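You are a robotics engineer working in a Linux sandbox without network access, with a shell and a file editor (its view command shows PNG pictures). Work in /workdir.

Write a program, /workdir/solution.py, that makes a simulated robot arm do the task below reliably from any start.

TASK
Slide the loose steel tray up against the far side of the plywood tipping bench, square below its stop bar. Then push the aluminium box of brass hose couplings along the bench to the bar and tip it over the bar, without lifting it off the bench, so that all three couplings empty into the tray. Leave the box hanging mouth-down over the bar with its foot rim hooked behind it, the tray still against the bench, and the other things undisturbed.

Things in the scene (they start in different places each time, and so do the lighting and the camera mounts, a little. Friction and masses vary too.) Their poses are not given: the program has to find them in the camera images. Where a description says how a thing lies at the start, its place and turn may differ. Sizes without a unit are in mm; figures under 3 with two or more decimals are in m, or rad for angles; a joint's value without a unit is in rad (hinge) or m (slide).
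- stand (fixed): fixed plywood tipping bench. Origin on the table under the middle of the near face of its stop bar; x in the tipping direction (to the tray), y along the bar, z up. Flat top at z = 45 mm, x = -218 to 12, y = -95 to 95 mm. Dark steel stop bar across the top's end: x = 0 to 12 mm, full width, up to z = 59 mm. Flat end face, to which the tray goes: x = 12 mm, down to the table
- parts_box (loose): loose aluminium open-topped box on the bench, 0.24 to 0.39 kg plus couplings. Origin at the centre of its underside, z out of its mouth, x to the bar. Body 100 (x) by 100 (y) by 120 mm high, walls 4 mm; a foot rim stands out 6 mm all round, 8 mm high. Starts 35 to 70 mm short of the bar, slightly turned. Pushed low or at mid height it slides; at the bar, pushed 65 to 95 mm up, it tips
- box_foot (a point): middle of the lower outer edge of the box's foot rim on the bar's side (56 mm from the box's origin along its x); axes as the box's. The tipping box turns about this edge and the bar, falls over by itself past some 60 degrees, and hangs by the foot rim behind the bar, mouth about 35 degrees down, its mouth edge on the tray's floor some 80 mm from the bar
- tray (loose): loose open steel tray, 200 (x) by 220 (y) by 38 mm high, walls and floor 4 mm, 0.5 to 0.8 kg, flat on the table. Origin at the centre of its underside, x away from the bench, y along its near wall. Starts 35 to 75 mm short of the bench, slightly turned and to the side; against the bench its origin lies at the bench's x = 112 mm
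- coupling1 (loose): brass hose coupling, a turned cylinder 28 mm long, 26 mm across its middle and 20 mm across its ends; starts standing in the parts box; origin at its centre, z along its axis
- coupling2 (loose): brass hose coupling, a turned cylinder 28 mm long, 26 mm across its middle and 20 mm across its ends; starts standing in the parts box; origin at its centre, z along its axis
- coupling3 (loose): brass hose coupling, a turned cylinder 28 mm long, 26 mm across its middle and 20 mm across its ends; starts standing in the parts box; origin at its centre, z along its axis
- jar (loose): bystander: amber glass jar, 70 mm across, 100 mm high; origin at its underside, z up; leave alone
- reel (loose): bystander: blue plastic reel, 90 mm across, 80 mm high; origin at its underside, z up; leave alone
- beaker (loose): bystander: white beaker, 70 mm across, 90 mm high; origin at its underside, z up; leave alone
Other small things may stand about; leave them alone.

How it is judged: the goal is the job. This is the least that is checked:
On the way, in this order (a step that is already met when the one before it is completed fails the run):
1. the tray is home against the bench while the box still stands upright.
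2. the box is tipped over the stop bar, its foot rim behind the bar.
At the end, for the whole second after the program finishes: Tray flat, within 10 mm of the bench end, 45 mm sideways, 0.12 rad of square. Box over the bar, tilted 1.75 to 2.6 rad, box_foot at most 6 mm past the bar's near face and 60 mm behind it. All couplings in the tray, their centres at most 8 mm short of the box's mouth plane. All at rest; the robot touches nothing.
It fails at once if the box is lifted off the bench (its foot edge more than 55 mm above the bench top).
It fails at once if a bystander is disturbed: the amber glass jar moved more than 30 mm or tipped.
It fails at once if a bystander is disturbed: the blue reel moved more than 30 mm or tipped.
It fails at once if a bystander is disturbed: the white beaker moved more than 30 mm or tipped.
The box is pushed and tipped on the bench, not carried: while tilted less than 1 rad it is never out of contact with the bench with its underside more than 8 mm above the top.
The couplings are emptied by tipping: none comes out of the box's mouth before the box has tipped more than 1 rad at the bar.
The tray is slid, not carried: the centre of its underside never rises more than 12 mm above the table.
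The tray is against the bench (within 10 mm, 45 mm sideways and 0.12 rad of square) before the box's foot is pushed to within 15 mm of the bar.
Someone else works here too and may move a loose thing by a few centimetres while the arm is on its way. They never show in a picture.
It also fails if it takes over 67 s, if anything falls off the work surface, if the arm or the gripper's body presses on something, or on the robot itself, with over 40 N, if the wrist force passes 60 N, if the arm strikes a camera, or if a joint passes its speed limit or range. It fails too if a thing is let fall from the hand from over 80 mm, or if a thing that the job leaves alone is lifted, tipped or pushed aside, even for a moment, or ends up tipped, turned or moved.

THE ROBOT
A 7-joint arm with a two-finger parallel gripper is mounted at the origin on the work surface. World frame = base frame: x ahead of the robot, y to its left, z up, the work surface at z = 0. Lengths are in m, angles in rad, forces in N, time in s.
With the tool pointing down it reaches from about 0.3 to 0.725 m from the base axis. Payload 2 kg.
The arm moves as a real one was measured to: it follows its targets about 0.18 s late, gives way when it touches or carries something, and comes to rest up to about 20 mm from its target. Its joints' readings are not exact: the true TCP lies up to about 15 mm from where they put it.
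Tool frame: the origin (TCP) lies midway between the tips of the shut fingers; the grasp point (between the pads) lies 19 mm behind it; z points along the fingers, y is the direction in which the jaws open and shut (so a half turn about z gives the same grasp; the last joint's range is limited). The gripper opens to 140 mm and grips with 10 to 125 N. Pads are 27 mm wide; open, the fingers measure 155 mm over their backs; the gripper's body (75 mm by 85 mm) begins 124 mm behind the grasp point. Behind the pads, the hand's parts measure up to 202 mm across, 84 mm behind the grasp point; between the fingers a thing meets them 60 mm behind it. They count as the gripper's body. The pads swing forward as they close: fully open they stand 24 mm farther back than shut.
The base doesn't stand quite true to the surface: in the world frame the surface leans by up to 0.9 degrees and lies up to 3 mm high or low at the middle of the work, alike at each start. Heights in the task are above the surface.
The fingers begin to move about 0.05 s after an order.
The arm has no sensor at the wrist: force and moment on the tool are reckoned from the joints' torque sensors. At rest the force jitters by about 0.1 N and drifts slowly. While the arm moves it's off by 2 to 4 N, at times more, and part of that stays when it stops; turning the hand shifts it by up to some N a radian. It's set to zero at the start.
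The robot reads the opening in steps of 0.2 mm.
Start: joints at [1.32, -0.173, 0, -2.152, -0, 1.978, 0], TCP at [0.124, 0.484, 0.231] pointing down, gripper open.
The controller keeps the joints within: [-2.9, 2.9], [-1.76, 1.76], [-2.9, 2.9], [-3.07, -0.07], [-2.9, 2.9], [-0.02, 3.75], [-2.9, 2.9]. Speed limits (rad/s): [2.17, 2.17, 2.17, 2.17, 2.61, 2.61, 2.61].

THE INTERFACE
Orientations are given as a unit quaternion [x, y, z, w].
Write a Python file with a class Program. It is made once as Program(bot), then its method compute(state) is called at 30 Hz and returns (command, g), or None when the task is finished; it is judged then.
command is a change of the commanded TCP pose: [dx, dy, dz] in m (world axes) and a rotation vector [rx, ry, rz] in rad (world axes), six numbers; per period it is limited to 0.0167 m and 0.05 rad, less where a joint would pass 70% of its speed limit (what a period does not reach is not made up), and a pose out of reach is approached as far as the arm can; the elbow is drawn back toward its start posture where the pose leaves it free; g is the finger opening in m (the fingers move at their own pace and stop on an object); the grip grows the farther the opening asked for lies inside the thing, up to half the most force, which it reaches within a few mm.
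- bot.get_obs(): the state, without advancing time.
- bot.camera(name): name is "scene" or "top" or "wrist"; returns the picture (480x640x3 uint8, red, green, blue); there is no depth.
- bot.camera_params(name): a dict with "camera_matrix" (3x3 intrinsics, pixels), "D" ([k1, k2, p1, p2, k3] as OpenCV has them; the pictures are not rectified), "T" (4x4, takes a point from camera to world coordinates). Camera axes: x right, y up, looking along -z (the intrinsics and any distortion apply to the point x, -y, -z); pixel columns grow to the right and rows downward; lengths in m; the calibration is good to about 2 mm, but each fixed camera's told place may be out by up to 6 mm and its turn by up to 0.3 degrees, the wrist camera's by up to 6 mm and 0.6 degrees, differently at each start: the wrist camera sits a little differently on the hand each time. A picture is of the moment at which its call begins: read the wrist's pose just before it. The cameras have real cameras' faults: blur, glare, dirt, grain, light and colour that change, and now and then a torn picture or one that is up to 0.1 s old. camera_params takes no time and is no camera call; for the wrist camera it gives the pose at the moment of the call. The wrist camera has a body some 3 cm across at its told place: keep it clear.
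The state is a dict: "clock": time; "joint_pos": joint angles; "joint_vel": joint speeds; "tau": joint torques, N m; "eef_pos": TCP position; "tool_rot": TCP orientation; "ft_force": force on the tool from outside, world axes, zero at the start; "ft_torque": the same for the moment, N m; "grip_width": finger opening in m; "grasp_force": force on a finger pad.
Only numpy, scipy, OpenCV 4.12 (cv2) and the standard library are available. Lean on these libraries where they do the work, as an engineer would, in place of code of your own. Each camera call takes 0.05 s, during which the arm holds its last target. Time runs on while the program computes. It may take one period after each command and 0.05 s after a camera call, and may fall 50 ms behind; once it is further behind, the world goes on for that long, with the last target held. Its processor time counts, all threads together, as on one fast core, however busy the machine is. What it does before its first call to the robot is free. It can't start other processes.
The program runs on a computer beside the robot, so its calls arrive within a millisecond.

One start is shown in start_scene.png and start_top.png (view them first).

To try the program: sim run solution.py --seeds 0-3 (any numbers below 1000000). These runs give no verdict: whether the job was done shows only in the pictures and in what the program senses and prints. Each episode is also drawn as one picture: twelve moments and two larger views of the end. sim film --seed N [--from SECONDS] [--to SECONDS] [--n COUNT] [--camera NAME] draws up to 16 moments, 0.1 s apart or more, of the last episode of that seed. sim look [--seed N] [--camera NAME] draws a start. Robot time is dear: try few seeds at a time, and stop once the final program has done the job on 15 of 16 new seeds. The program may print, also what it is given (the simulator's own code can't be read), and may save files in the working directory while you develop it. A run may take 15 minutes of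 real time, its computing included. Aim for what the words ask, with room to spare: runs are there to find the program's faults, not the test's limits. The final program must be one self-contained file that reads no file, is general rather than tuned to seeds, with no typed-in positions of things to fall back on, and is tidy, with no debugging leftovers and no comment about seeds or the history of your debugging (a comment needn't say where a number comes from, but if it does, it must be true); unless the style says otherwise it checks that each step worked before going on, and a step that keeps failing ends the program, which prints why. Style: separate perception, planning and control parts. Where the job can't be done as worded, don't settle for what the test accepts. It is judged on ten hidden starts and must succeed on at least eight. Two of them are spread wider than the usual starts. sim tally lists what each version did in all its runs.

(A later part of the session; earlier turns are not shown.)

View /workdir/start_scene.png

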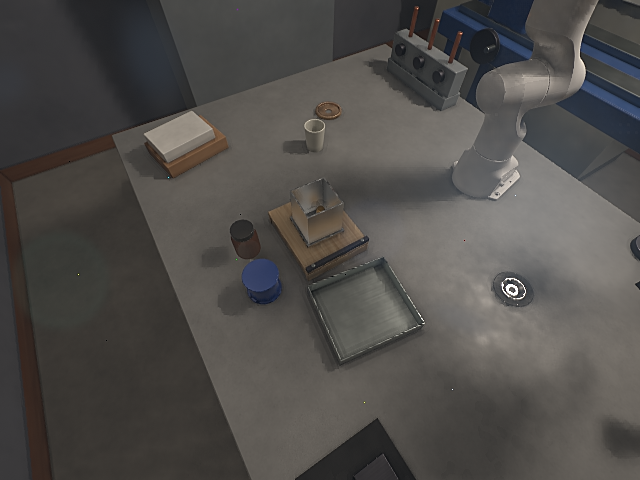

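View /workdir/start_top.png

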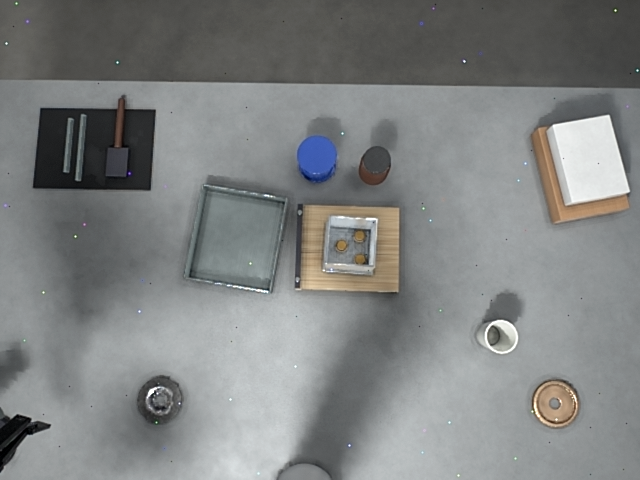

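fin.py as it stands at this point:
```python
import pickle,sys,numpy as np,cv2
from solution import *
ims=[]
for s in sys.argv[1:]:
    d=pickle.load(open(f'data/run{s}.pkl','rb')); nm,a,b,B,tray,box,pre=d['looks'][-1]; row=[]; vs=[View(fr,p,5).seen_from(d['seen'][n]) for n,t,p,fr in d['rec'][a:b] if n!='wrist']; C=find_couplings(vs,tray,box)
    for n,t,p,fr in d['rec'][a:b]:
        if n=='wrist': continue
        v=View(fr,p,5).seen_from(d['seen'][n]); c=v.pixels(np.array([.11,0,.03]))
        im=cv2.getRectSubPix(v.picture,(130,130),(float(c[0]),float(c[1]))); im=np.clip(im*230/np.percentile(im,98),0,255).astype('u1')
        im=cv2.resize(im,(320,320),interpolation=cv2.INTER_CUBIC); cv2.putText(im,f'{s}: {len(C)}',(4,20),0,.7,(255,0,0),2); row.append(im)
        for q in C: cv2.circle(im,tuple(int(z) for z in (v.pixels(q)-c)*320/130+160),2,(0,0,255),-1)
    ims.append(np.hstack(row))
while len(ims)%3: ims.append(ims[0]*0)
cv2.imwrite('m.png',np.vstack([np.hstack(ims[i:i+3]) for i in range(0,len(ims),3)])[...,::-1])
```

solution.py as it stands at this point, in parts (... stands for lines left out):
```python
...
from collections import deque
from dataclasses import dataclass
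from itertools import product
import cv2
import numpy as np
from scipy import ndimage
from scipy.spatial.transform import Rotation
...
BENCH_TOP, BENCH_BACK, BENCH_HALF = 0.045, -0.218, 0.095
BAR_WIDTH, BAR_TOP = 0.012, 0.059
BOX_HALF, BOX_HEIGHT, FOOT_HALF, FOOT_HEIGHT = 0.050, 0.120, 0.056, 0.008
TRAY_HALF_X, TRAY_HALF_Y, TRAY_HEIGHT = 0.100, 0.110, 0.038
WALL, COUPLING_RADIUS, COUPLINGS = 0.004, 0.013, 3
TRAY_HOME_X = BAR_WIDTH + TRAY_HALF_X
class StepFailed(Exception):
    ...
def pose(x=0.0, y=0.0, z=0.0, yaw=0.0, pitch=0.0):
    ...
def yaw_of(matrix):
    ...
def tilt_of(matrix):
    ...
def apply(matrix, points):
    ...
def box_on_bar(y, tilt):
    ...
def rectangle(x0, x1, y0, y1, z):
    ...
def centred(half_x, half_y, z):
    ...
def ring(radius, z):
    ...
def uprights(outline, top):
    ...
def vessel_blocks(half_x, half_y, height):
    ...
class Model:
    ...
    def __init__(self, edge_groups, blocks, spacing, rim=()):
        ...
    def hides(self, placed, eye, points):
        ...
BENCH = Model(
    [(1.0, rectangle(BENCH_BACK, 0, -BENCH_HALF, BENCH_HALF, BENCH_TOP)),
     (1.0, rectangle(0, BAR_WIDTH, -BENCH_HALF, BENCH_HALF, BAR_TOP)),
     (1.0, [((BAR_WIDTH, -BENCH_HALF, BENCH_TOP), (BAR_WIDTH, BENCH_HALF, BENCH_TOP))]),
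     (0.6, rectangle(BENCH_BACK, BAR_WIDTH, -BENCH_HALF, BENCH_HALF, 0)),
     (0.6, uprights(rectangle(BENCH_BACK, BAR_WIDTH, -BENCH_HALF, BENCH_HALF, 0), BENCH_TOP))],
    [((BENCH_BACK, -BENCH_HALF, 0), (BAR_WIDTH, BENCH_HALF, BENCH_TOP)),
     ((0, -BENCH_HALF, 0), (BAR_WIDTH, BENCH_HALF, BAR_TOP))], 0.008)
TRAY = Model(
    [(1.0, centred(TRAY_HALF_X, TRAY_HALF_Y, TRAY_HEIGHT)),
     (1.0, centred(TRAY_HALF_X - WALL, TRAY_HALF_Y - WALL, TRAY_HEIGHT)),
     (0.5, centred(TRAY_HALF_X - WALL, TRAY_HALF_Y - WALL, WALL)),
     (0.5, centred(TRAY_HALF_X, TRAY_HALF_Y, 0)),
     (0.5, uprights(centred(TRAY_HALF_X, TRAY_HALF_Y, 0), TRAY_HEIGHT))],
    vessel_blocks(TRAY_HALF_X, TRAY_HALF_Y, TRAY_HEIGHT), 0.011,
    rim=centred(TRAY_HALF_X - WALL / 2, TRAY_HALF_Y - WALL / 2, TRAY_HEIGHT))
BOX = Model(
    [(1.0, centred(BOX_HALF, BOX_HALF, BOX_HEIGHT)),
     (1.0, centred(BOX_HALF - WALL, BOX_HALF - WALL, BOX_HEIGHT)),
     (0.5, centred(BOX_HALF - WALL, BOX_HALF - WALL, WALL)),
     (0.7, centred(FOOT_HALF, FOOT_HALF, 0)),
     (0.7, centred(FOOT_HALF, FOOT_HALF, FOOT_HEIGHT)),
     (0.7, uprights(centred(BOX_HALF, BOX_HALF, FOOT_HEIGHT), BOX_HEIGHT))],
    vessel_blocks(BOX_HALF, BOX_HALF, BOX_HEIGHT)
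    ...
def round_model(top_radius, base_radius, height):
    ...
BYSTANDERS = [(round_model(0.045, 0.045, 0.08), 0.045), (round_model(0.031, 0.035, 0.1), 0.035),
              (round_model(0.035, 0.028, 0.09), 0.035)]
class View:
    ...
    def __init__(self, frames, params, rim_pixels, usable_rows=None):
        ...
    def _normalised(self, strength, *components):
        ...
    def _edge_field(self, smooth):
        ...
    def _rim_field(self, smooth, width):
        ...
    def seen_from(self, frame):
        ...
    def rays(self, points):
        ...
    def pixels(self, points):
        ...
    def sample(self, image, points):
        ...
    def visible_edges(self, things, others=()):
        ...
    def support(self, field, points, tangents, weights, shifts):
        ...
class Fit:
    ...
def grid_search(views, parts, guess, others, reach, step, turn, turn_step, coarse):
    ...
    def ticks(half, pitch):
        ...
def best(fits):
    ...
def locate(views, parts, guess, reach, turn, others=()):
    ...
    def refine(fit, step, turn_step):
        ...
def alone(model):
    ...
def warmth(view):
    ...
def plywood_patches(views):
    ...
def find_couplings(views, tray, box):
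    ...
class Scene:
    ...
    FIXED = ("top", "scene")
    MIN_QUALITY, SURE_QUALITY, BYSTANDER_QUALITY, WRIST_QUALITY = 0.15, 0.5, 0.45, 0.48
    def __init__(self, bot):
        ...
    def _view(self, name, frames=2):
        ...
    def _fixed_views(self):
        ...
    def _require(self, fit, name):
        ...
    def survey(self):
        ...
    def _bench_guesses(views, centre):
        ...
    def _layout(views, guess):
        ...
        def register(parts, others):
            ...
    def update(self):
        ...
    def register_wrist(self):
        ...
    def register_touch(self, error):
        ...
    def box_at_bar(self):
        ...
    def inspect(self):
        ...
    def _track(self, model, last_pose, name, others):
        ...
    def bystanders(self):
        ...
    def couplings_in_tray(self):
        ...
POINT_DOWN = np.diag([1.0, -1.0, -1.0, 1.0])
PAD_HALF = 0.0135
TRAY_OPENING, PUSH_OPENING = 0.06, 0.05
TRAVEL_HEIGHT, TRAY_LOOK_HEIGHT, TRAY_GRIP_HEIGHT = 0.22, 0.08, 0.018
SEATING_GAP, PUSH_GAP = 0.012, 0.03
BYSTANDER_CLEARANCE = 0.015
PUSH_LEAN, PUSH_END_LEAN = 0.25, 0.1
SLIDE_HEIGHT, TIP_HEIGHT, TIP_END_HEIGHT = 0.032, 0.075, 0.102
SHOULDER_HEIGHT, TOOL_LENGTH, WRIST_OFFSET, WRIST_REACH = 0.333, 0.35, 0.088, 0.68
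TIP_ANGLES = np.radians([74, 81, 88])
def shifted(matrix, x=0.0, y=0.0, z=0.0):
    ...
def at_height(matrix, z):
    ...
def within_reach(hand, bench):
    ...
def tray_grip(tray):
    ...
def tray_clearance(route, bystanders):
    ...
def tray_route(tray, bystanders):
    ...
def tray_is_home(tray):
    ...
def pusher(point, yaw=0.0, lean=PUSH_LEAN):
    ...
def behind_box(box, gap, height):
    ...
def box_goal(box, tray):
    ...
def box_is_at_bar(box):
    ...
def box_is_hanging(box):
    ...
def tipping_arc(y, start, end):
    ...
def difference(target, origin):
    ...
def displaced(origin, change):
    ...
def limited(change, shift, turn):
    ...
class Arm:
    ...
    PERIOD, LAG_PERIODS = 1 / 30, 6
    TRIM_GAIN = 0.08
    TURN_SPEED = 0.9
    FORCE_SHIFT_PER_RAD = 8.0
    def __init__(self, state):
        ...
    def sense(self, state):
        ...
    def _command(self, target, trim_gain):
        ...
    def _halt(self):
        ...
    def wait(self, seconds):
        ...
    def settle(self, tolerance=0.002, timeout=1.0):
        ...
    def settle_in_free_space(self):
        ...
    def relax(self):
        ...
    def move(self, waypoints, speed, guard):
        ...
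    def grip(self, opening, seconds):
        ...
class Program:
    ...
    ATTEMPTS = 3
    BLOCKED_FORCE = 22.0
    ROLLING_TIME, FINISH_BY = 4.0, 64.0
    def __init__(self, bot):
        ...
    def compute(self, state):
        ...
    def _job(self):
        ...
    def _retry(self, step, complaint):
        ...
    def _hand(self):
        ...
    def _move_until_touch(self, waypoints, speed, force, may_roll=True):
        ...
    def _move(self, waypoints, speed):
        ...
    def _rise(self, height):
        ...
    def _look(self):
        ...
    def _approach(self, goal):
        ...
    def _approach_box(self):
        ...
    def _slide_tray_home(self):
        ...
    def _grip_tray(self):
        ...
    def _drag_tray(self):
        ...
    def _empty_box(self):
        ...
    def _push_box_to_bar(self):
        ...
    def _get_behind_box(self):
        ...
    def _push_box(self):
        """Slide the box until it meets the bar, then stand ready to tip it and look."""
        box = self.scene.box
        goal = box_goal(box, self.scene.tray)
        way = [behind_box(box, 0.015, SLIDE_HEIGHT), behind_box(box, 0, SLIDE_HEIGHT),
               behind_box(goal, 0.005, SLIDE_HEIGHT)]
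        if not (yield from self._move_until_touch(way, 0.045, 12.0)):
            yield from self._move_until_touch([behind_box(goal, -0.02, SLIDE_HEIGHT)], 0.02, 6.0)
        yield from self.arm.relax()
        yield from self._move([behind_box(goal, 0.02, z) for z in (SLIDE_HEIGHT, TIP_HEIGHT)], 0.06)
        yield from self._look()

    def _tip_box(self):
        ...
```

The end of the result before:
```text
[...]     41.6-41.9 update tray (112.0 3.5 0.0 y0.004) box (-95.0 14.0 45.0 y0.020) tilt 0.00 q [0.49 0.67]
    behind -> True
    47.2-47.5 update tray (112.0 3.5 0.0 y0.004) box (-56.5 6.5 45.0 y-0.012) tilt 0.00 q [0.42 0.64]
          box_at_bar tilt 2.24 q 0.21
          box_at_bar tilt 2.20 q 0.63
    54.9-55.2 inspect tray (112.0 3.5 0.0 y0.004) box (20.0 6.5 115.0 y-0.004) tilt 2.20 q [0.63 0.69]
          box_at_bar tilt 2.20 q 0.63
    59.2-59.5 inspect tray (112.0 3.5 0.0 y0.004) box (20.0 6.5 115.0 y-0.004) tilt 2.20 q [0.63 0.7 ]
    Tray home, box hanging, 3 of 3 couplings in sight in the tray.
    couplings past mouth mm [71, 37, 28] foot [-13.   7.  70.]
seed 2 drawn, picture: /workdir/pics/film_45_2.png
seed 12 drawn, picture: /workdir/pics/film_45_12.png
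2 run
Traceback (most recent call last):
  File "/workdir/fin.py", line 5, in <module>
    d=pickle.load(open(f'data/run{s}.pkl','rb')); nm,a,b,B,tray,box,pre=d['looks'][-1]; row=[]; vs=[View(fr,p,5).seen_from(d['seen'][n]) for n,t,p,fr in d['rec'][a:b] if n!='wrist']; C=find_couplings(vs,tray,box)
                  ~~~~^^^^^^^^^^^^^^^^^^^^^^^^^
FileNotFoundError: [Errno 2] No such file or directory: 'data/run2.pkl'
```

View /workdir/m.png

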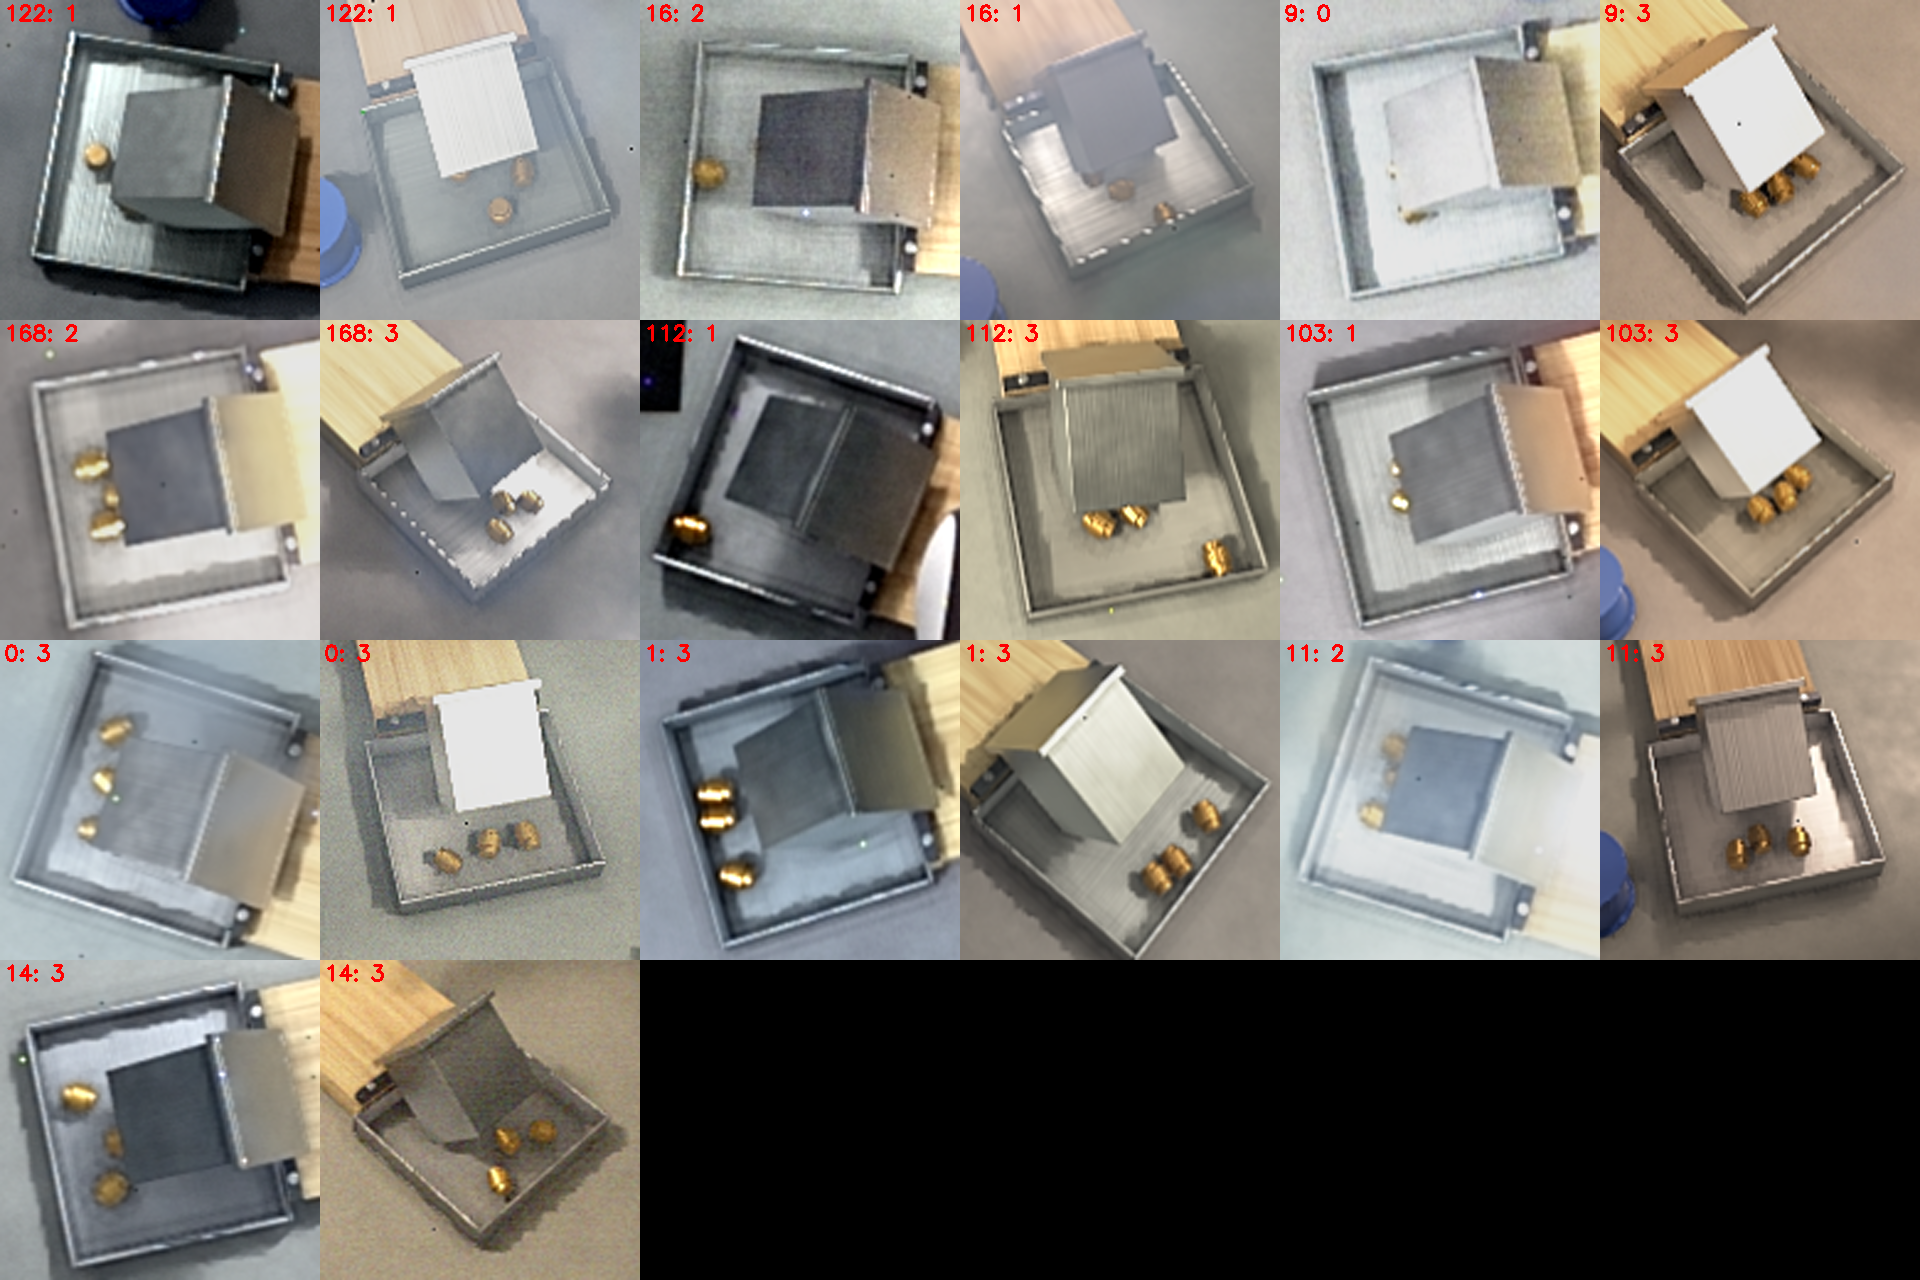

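```bash
cd /workdir; rm -f data/r1*.pkl; sed -i 's/-0.02, SLIDE_HEIGHT)\], 0.02, 6.0/-0.02, SLIDE_HEIGHT)], 0.02, 7.0/' p_prog.py; cat p_head.py p_perc.py p_scene.py p_plan.py p_ctrl.py p_prog.py > solution.py; python3 fin.py 122 16 9 168 112 103 0 1 11 14; awk 'length>100' solution.py; sed -n '/^class Scene/,$p' solution.py | head -c 29000
```

View /workdir/m.png

```text
class Scene:
    """Where things are. Tray and box poses are kept in the bench's frame.

    Each fixed camera is registered to the bench, which cancels most of its mounting error.
    `bench_for_arm` is the bench's pose as the arm's inexact joint readings have it. Its `anchor`
    comes from the fixed cameras and from touch; the wrist camera refines it close to that.
    """
    FIXED = ("top", "scene")
    MIN_QUALITY, SURE_QUALITY, BYSTANDER_QUALITY, WRIST_QUALITY = 0.15, 0.5, 0.45, 0.48

    def __init__(self, bot):
        self.bot = bot
        self.bench_seen_by, self.views = {}, []
        self.anchor = self.bench_for_arm = self.tray = self.box = None

    def _view(self, name, frames=2):
        params = self.bot.camera_params(name)
        pictures = [self.bot.camera(name) for _ in range(frames)]
        if name in self.FIXED:
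            return View(pictures, params, rim_pixels=5)
        return View(pictures, params, rim_pixels=11, usable_rows=250)

    def _fixed_views(self):
        return [self._view(name).seen_from(self.bench_seen_by[name]) for name in self.FIXED]

    def _require(self, fit, name):
        if fit.quality < self.MIN_QUALITY:
            raise StepFailed(f"cannot see the {name} (edge match {fit.quality:.2f})")
        return fit.pose

    def survey(self):
        """Find bench, tray and box with no earlier knowledge of where they are."""
        views = [self._view(name, 3) for name in self.FIXED]
        layouts = []
        for centre in plywood_patches(views):
            layouts += [self._layout(views, bench) for bench in self._bench_guesses(views, centre)]
            quality, benches, self.tray, self.box = max(layouts, key=lambda layout: layout[0])
            if quality > self.SURE_QUALITY:
                break
        if quality < 2 * self.MIN_QUALITY:
            raise StepFailed("cannot find the bench with the tray and the box")
        self.bench_seen_by = dict(zip(self.FIXED, benches))
        middle = np.mean([bench[:3, 3] for bench in benches], axis=0)
        self.anchor = self.bench_for_arm = pose(*middle, np.mean(np.unwrap(
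            [yaw_of(bench) for bench in benches])))

    @staticmethod
    def _bench_guesses(views, centre):
        """The likeliest bench poses around a patch of plywood, both ways round."""
        from_middle = pose(x=-BENCH_BACK / 2)
        for view in views:
            view.seen_from(np.eye(4))
        fits = [fit for yaw in np.arange(8) * np.pi / 4
                for fit in grid_search(views, [(BENCH, from_middle)], pose(*centre, yaw=yaw), (),
                                       (0.054, 0.054, 0), 0.006, np.pi / 8, 0.05, True)]
        fits.sort(key=lambda fit: -fit.quality)
        poses = [fit.pose for fit in fits[:3]] + [fits[0].pose @ pose(yaw=np.pi)]
        return [middle @ from_middle for middle in poses]

    @staticmethod
    def _layout(views, guess):
        """Fit everything around a guessed bench: (quality, bench by camera, tray, box).

        Cameras are registered to the bench alone, then to all three things together.
        """
        def register(parts, others):
            fits = [locate([view.seen_from(guess)], parts, np.eye(4), (0.025, 0.025, 0), 0.08,
                           others) for view in views]
            for view, fit in zip(views, fits):
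                view.seen_from(guess @ fit.pose)
            return fits

        bench, box = alone(BENCH), pose(BENCH_BACK / 2, 0, BENCH_TOP)
        register(bench, [(BOX, box)])
        box = locate(views, alone(BOX), box, (0.06, 0.06, 0), 0.4, bench)
        tray = locate(views, alone(TRAY), pose(TRAY_HOME_X + 0.055), (0.07, 0.1, 0), 0.44, bench)
        fits = register([*bench, (TRAY, tray.pose), (BOX, box.pose)], ())
        quality = np.mean([fit.quality for fit in (*fits, box, tray)])
        return quality, [guess @ fit.pose for fit in fits], tray.pose, box.pose

    def update(self):
        """Find the tray and the upright box again."""
        self.views = self._fixed_views()
        self.box = self._track(BOX, self.box, "box", alone(BENCH))
        self.tray = self._track(TRAY, self.tray, "tray", [*alone(BENCH), (BOX, self.box)])

    def register_wrist(self):
        """Refine `bench_for_arm` from the wrist picture, unless that is too poor to trust."""
        wrist = self._view("wrist").seen_from(self.anchor)
        parts = [*alone(BENCH), (TRAY, self.tray), (BOX, self.box)]
        fit = locate([wrist], parts, np.eye(4), (0.02, 0.02, 0.01), 0)
        if fit.quality > self.WRIST_QUALITY:
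            self.bench_for_arm = self.anchor @ fit.pose
        return fit

    def register_touch(self, error):
        """Correct `bench_for_arm` by how far a touch was from where it was expected."""
        self.anchor = self.bench_for_arm = self.bench_for_arm @ pose(*error)

    def box_at_bar(self):
        """Best fit of the box at any tilt over the bar, from upright to hanging."""
        self.views = self._fixed_views()
        others = [*alone(BENCH), (TRAY, self.tray)]
        tilts = [0, *np.arange(0.9, 1.55, 0.08), *np.arange(2.04, 2.45, 0.04)]
        rough = [grid_search(self.views, alone(BOX), box_on_bar(self.box[1, 3], tilt), others,
                             (0.012, 0.028, 0), 0.004, 0.12, 0.06, True)[0] for tilt in tilts]
        rough.sort(key=lambda fit: -fit.quality)
        return best(locate(self.views, alone(BOX), fit.pose, (0.005, 0.005, 0), 0.04, others)
                    for fit in rough[:3])

    def inspect(self):
        """Find the box and the tray after tipping."""
        self.box = self._require(self.box_at_bar(), "box")
        self.tray = self._track(TRAY, self.tray, "tray", [*alone(BENCH), (BOX, self.box)])

    def _track(self, model, last_pose, name, others):
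        fit = locate(self.views, alone(model), last_pose, (0.06, 0.06, 0), 0.32, others)
        return self._require(fit, name)

    def bystanders(self):
        """(position, radius) of the bystanders near the tray's way, in the latest pictures."""
        others = [*alone(BENCH), (TRAY, self.tray), (BOX, self.box)]
        found = []
        for (model, radius), side in product(BYSTANDERS, (-1, 1)):
            fit = locate(self.views, alone(model), pose(0.15, side * 0.19), (0.22, 0.07, 0), 0,
                         others)
            if fit.quality > self.BYSTANDER_QUALITY:
                found.append((fit.pose[:3, 3], radius))
        return found

    def couplings_in_tray(self):
        return len(find_couplings(self.views, self.tray, self.box))


# ------------------------------------------------------------------------------- planning
# Poses here are in the bench's frame.

POINT_DOWN = np.diag([1.0, -1.0, -1.0, 1.0])
PAD_HALF = 0.0135
TRAY_OPENING, PUSH_OPENING = 0.06, 0.05
TRAVEL_HEIGHT, TRAY_LOOK_HEIGHT, TRAY_GRIP_HEIGHT = 0.22, 0.08, 0.018
SEATING_GAP, PUSH_GAP = 0.012, 0.03
BYSTANDER_CLEARANCE = 0.015
PUSH_LEAN, PUSH_END_LEAN = 0.25, 0.1
SLIDE_HEIGHT, TIP_HEIGHT, TIP_END_HEIGHT = 0.032, 0.075, 0.102
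SHOULDER_HEIGHT, TOOL_LENGTH, WRIST_OFFSET, WRIST_REACH = 0.333, 0.35, 0.088, 0.68
TIP_ANGLES = np.radians([74, 81, 88])


def shifted(matrix, x=0.0, y=0.0, z=0.0):
    return pose(x, y, z) @ matrix


def at_height(matrix, z):
    return shifted(matrix, z=z - matrix[2, 3])


def within_reach(hand, bench):
    """`hand`, rolled about the pushing direction just enough to bring the wrist within reach."""
    heading = (yaw_of(hand) + np.pi / 4) % (np.pi / 2) - np.pi / 4
    axis = np.array([np.cos(heading), np.sin(heading), 0])
    for roll in sorted(np.linspace(-0.6, 0.6, 61), key=abs):
        rolled = hand.copy()
        rolled[:3, :3] = Rotation.from_rotvec(roll * axis).as_matrix() @ hand[:3, :3]
        x, y, z = apply(bench @ rolled, (0, 0, -TOOL_LENGTH))
        if np.hypot(np.hypot(x, y) - WRIST_OFFSET, z - SHOULDER_HEIGHT) < WRIST_REACH:
            return rolled
    raise StepFailed("the work is out of the arm's reach")


def tray_grip(tray):
    """Jaws astride the middle of the tray's far wall."""
    return tray @ pose(TRAY_HALF_X - WALL / 2, 0, TRAY_GRIP_HEIGHT, -np.pi / 2) @ POINT_DOWN


def tray_clearance(route, bystanders):
    """Least gap between the tray and any bystander along a route of (x, y, yaw) rows."""
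    gap = np.inf
    for start, end in zip(route, route[1:]):
        for (x, y, yaw), (position, radius) in product(np.linspace(start, end, 8), bystanders):
            local = apply(pose(yaw=-yaw), position - (x, y, 0))[:2]
            outside = np.maximum(np.abs(local) - (TRAY_HALF_X, TRAY_HALF_Y), 0)
            gap = min(gap, np.linalg.norm(outside) - radius)
    return gap


def tray_route(tray, bystanders):
    """Tray poses (waypoint, just short of home, home), as central as the bystanders allow."""
    start = np.array([*tray[:2, 3], yaw_of(tray)])
    wanted = min(BYSTANDER_CLEARANCE, tray_clearance([start, start], bystanders))
    for y in sorted(np.linspace(-0.03, 0.03, 13), key=abs):
        short = np.array([TRAY_HOME_X + SEATING_GAP, y, 0])
        for via in ((start + short) / 2, (start[0], y, 0), (short[0], start[1], 0)):
            route = np.array([start, via, short, (TRAY_HOME_X, y, 0)])
            if tray_clearance(route, bystanders) >= wanted:
                return [pose(x, y, 0, yaw) for x, y, yaw in route[1:]]
    raise StepFailed("a bystander stands where the tray has to go")


def tray_is_home(tray):
    return (abs(tray[0, 3] - TRAY_HOME_X) < 0.007 and abs(tray[1, 3]) < 0.038
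            and abs(yaw_of(tray)) < 0.05)


def pusher(point, yaw=0.0, lean=PUSH_LEAN):
    """Fingertips' leading corners at `point`; the hand leans back so that only they touch."""
    return pose(*point, yaw, -lean) @ pose(-PAD_HALF, yaw=np.pi) @ POINT_DOWN


def behind_box(box, gap, height):
    """Pusher square to the box's back wall, `gap` from it and `height` above its underside."""
    return pusher(apply(box, (-BOX_HALF - gap, 0, height)), yaw_of(box))


def box_goal(box, tray):
    """The box upright at the bar, steered toward the tray's middle as far as a push allows."""
    sideways = 0.35 * abs(box[0, 3] + FOOT_HALF)
    return box_on_bar(box[1, 3] + np.clip(tray[1, 3] - box[1, 3], -sideways, sideways), 0)


def box_is_at_bar(box):
    return box[0, 3] + FOOT_HALF > -0.005 and abs(yaw_of(box)) < 0.06


def box_is_hanging(box):
    foot = apply(box, (FOOT_HALF, 0, 0))
    return 1.75 < tilt_of(box) < 2.6 and -0.06 < foot[0] < 0.006


def tipping_arc(y, start, end):
    """Follow the back wall round, creeping up it so that finger friction helps the tipping.

    The hand comes upright on the way, which keeps it clear of the foot as that swings over.
    """
    arc = []
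    for tilt in np.linspace(start, end, 13):
        progress = min(1, tilt / TIP_ANGLES[0])
        height = TIP_HEIGHT + progress * (TIP_END_HEIGHT - TIP_HEIGHT)
        lean = PUSH_LEAN + progress * (PUSH_END_LEAN - PUSH_LEAN)
        arc.append(pusher(apply(box_on_bar(y, tilt), (-BOX_HALF, 0, height)), lean=lean))
    return arc


# -------------------------------------------------------------------------------- control

def difference(target, origin):
    """Shift and rotation vector, in world axes, that take `origin` to `target`."""
    turn = Rotation.from_matrix(target[:3, :3] @ origin[:3, :3].T).as_rotvec()
    return np.r_[target[:3, 3] - origin[:3, 3], turn]


def displaced(origin, change):
    result = origin.copy()
    result[:3, :3] = Rotation.from_rotvec(change[3:]).as_matrix() @ origin[:3, :3]
    result[:3, 3] += change[:3]
    return result


def limited(change, shift, turn):
    return change / max(1, np.linalg.norm(change[:3]) / shift, np.linalg.norm(change[3:]) / turn)


class Arm:
    """Moves are generators that yield one command a period. Poses are in the world frame.

    The arm lags and stops short of its targets, so an integral trim is added to them.
    """
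    PERIOD, LAG_PERIODS = 1 / 30, 6
    TRIM_GAIN = 0.08
    TURN_SPEED = 0.9
    FORCE_SHIFT_PER_RAD = 8.0

    def __init__(self, state):
        self.sense(state)
        self.target = self.commanded = self.tcp
        self.recent_targets = deque([self.tcp], maxlen=self.LAG_PERIODS)
        self.trim = self.free_trim = np.zeros(6)
        self.opening = state["grip_width"]

    def sense(self, state):
        self.state = state
        self.tcp = pose(*state["eef_pos"])
        self.tcp[:3, :3] = Rotation.from_quat(state["tool_rot"]).as_matrix()
        self.force = np.array(state["ft_force"])

    def _command(self, target, trim_gain):
        error = difference(self.recent_targets[0], self.tcp)
        self.trim = limited(self.trim + trim_gain * error, 0.04, 0.15)
        self.target = target
        self.recent_targets.append(target)
        change = limited(difference(displaced(target, self.trim), self.commanded), 0.0165, 0.049)
        self.commanded = displaced(self.commanded, change)
        return change, self.opening

    def _halt(self):
        self.target = self.tcp
        self.recent_targets.extend([self.tcp] * self.LAG_PERIODS)

    def wait(self, seconds):
        for _ in range(round(seconds / self.PERIOD)):
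            yield self._command(self.target, 0)

    def settle(self, tolerance=0.002, timeout=1.0):
        for i in range(round(timeout / self.PERIOD)):
            error = np.linalg.norm(self.target[:3, 3] - self.tcp[:3, 3])
            if i >= self.LAG_PERIODS and error < tolerance:
                break
            yield self._command(self.target, self.TRIM_GAIN)
        yield from self.wait(0.2)

    def settle_in_free_space(self):
        yield from self.settle()
        self.free_trim = self.trim

    def relax(self):
        """Stop pressing: stay where the hand is, without the trim built up in contact."""
        self._halt()
        self.trim = self.free_trim
        yield from self.wait(0.4)

    def move(self, waypoints, speed, guard):
        """Go through the waypoints. If the force changes by `guard`, stop and return True.

        Turning the hand shifts the force reading, so the guard widens with the turn made.
        """
        path = np.array([self.target, *waypoints])
        legs = [difference(b, a) for a, b in zip(path, path[1:])]
        times = np.cumsum([0] + [max(np.linalg.norm(leg[:3]) / speed,
                                     np.linalg.norm(leg[3:]) / self.TURN_SPEED, 1e-3)
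                                 for leg in legs])
        ramp = min(0.15 + speed, times[-1])
        count = int(np.ceil((times[-1] + ramp) / self.PERIOD))
        ticks = np.arange(count) + 0.5
        pace = np.minimum(1, np.minimum(ticks, count - ticks) * self.PERIOD / ramp)
        free_force = self.force
        trim_gain = self.TRIM_GAIN * min(1, 0.12 / speed)
        for time in np.cumsum(pace) / pace.sum() * times[-1]:
            shift = self.FORCE_SHIFT_PER_RAD * np.linalg.norm(difference(self.tcp, path[0])[3:])
            if np.linalg.norm(self.force - free_force) > guard + shift:
                self._halt()
                return True
            leg = min(np.searchsorted(times, time), len(legs)) - 1
            share = (time - times[leg]) / (times[leg + 1] - times[leg])
            yield self._command(displaced(path[leg], share * legs[leg]), trim_gain)
        return False

    def grip(self, opening, seconds):
        self.opening = opening
        yield from self.wait(seconds)


# ----------------------------------------------------------------------------------- task

class Program:
    """The steps of the job. Each is a generator of commands that returns whether it worked."""
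    ATTEMPTS = 3
    BLOCKED_FORCE = 22.0
    ROLLING_TIME, FINISH_BY = 4.0, 64.0

    def __init__(self, bot):
        self.scene = Scene(bot)
        self.arm = None
        self.steps = self._job()

    def compute(self, state):
        self.arm = self.arm or Arm(state)
        self.arm.sense(state)
        try:
            return next(self.steps, None)
        except StepFailed as failure:
            print("Stopped:", failure)
            return None

    def _job(self):
        scene = self.scene
        scene.survey()
        yield from self._retry(self._slide_tray_home, "the tray will not go against the bench")
        yield from self._retry(self._empty_box, "the box will not fall over the bar")
        spare_time = self.FINISH_BY - self.arm.state["clock"]
        yield from self.arm.wait(min(self.ROLLING_TIME, spare_time))
        scene.inspect()
        if not tray_is_home(scene.tray):
            raise StepFailed("the box is tipped, but the tray has moved off the bench")
        print(f"Tray home, box hanging, {scene.couplings_in_tray()} of {COUPLINGS} couplings "
              "in sight in the tray.")

    def _retry(self, step, complaint):
        for _ in range(self.ATTEMPTS):
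            if (yield from step()):
                return
        raise StepFailed(complaint)

    # Moving and looking, in the bench's frame.

    def _hand(self):
        return np.linalg.inv(self.scene.bench_for_arm) @ self.arm.tcp

    def _move_until_touch(self, waypoints, speed, force, may_roll=True):
        bench = self.scene.bench_for_arm
        path = [bench @ (within_reach(p, bench) if may_roll else p) for p in waypoints]
        return (yield from self.arm.move(path, speed, force))

    def _move(self, waypoints, speed):
        if (yield from self._move_until_touch(waypoints, speed, self.BLOCKED_FORCE)):
            yield from self.arm.relax()
            raise StepFailed("the hand met something in its way")

    def _rise(self, height):
        yield from self.arm.relax()
        yield from self._move([at_height(self._hand(), height)], 0.15)

    def _look(self):
        yield from self.arm.settle_in_free_space()
        self.scene.update()
        self.scene.register_wrist()

    def _approach(self, goal):
        """Go to the pose `goal()` and look; follow it if the look shows that it has moved."""
        for _ in range(self.ATTEMPTS):
            hand, waypoints = self._hand(), [goal()]
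            if np.linalg.norm(goal()[:2, 3] - hand[:2, 3]) > 0.1:
                waypoints.insert(0, at_height(goal(), TRAVEL_HEIGHT))
                if hand[2, 3] < TRAVEL_HEIGHT - 0.02:
                    waypoints.insert(0, at_height(hand, TRAVEL_HEIGHT))
            yield from self._move(waypoints, 0.3)
            yield from self._look()
            if np.linalg.norm(goal()[:2, 3] - self._hand()[:2, 3]) < 0.02:
                return
        raise StepFailed("the hand cannot get to where it has to be")

    def _approach_box(self):
        self.arm.opening = PUSH_OPENING
        yield from self._approach(
            lambda: at_height(behind_box(self.scene.box, PUSH_GAP, 0), TRAVEL_HEIGHT))

    # The tray.

    def _slide_tray_home(self):
        """The result is checked from behind the box, where the hand no longer hides the tray."""
        scene, arm = self.scene, self.arm
        arm.opening = TRAY_OPENING
        yield from self._approach(lambda: at_height(tray_grip(scene.tray), TRAY_LOOK_HEIGHT))
        gripped = yield from self._grip_tray()
        if gripped:
            yield from self._drag_tray()
        yield from arm.grip(TRAY_OPENING, 0.3)
        yield from self._rise(TRAY_LOOK_HEIGHT)
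        if gripped:
            yield from self._approach_box()
        return gripped and tray_is_home(scene.tray)

    def _grip_tray(self):
        """Feel for the tray's floor with the jaws astride its far wall, rise a little and shut."""
        scene, arm = self.scene, self.arm
        grip = tray_grip(scene.tray)
        descent = [at_height(grip, z) for z in (TRAY_LOOK_HEIGHT - 0.01, -0.035)]
        if not (yield from self._move_until_touch(descent, 0.03, 7.0)):
            return False
        floor_error = self._hand()[2, 3] - WALL
        if floor_error > 0.7 * (TRAY_HEIGHT - WALL):  # A finger is on the rim.
            return False
        yield from arm.relax()
        yield from self._move([shifted(grip, z=floor_error)], 0.05)
        yield from arm.settle_in_free_space()
        yield from arm.grip(0, 0.7)
        if arm.state["grip_width"] < 0.001 or arm.state["grasp_force"] < 10:
            return False
        scene.update()
        wall_error = (np.linalg.inv(scene.tray) @ self._hand())[0, 3] - (TRAY_HALF_X - WALL / 2)
        scene.register_touch((wall_error, 0, floor_error))
        return True

    def _drag_tray(self):
        """Slide the gripped tray to just short of the bench, then on until it meets it."""
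        scene = self.scene
        via, short, home = tray_route(scene.tray, scene.bystanders())
        hold = np.linalg.inv(scene.tray) @ self._hand()
        way, seat = [via @ hold, short @ hold], [shifted(home, -0.025) @ hold]
        if not (yield from self._move_until_touch(way, 0.045, 18.0, may_roll=False)):
            yield from self.arm.settle(timeout=0.5)
            yield from self._move_until_touch(seat, 0.02, 10.0, may_roll=False)

    # The box.

    def _empty_box(self):
        yield from self._retry(self._push_box_to_bar, "the box will not go to the bar")
        yield from self._tip_box()
        self.scene.inspect()
        if box_is_hanging(self.scene.box):
            return True
        if tilt_of(self.scene.box) > 0.1:
            raise StepFailed("the box has tipped but is not hanging over the bar")
        yield from self._approach_box()
        return False

    def _push_box_to_bar(self):
        scene = self.scene
        if not tray_is_home(scene.tray):
            yield from self._retry(self._slide_tray_home, "the tray will not stay at the bench")
        if (yield from self._get_behind_box()):
            yield from self._push_box()
            if box_is_at_bar(scene.box) and tray_is_home(scene.tray):
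                return True
        yield from self._rise(TRAVEL_HEIGHT)
        yield from self._approach_box()
        return False

    def _get_behind_box(self):
        scene = self.scene
        descent = [behind_box(scene.box, PUSH_GAP, z) for z in (BOX_HEIGHT + 0.03, SLIDE_HEIGHT)]
        if (yield from self._move_until_touch(descent, 0.1, 12.0)):
            return False
        yield from self._look()
        x, _, z = (np.linalg.inv(scene.box) @ self._hand())[:3, 3]
        return x < -BOX_HALF and z < SLIDE_HEIGHT + 0.015 and tray_is_home(scene.tray)

    def _push_box(self):
        """Slide the box until it meets the bar, then stand ready to tip it and look."""
        box = self.scene.box
        goal = box_goal(box, self.scene.tray)
        way = [behind_box(box, 0.015, SLIDE_HEIGHT), behind_box(box, 0, SLIDE_HEIGHT),
               behind_box(goal, 0.005, SLIDE_HEIGHT)]
        if not (yield from self._move_until_touch(way, 0.045, 12.0)):
            yield from self._move_until_touch([behind_box(goal, -0.02, SLIDE_HEIGHT)], 0.02, 7.0)
        yield from self.arm.relax()
        yield from self._move([behind_box(goal, 0.02, z) for z in (SLIDE_HEIGHT, TIP_HEIGHT)], 0.06)
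        yield from self._look()

    def _tip_box(self):
        """Push the box past its balance, and further while it still leans on the fingers."""
        y = self.scene.box[1, 3]
        for start, end in zip([0, *TIP_ANGLES], TIP_ANGLES):
            yield from self._move(tipping_arc(y, start, end), 0.06)
            yield from self.arm.wait(0.8)
            if tilt_of(self.scene.box_at_bar().pose) > np.pi / 2:
                break
        yield from self._move([at_height(self._hand(), TRAVEL_HEIGHT),
                               pusher((0.7 * BENCH_BACK, 0, TRAVEL_HEIGHT))], 0.15)
        yield from self.arm.wait(0.5)
```

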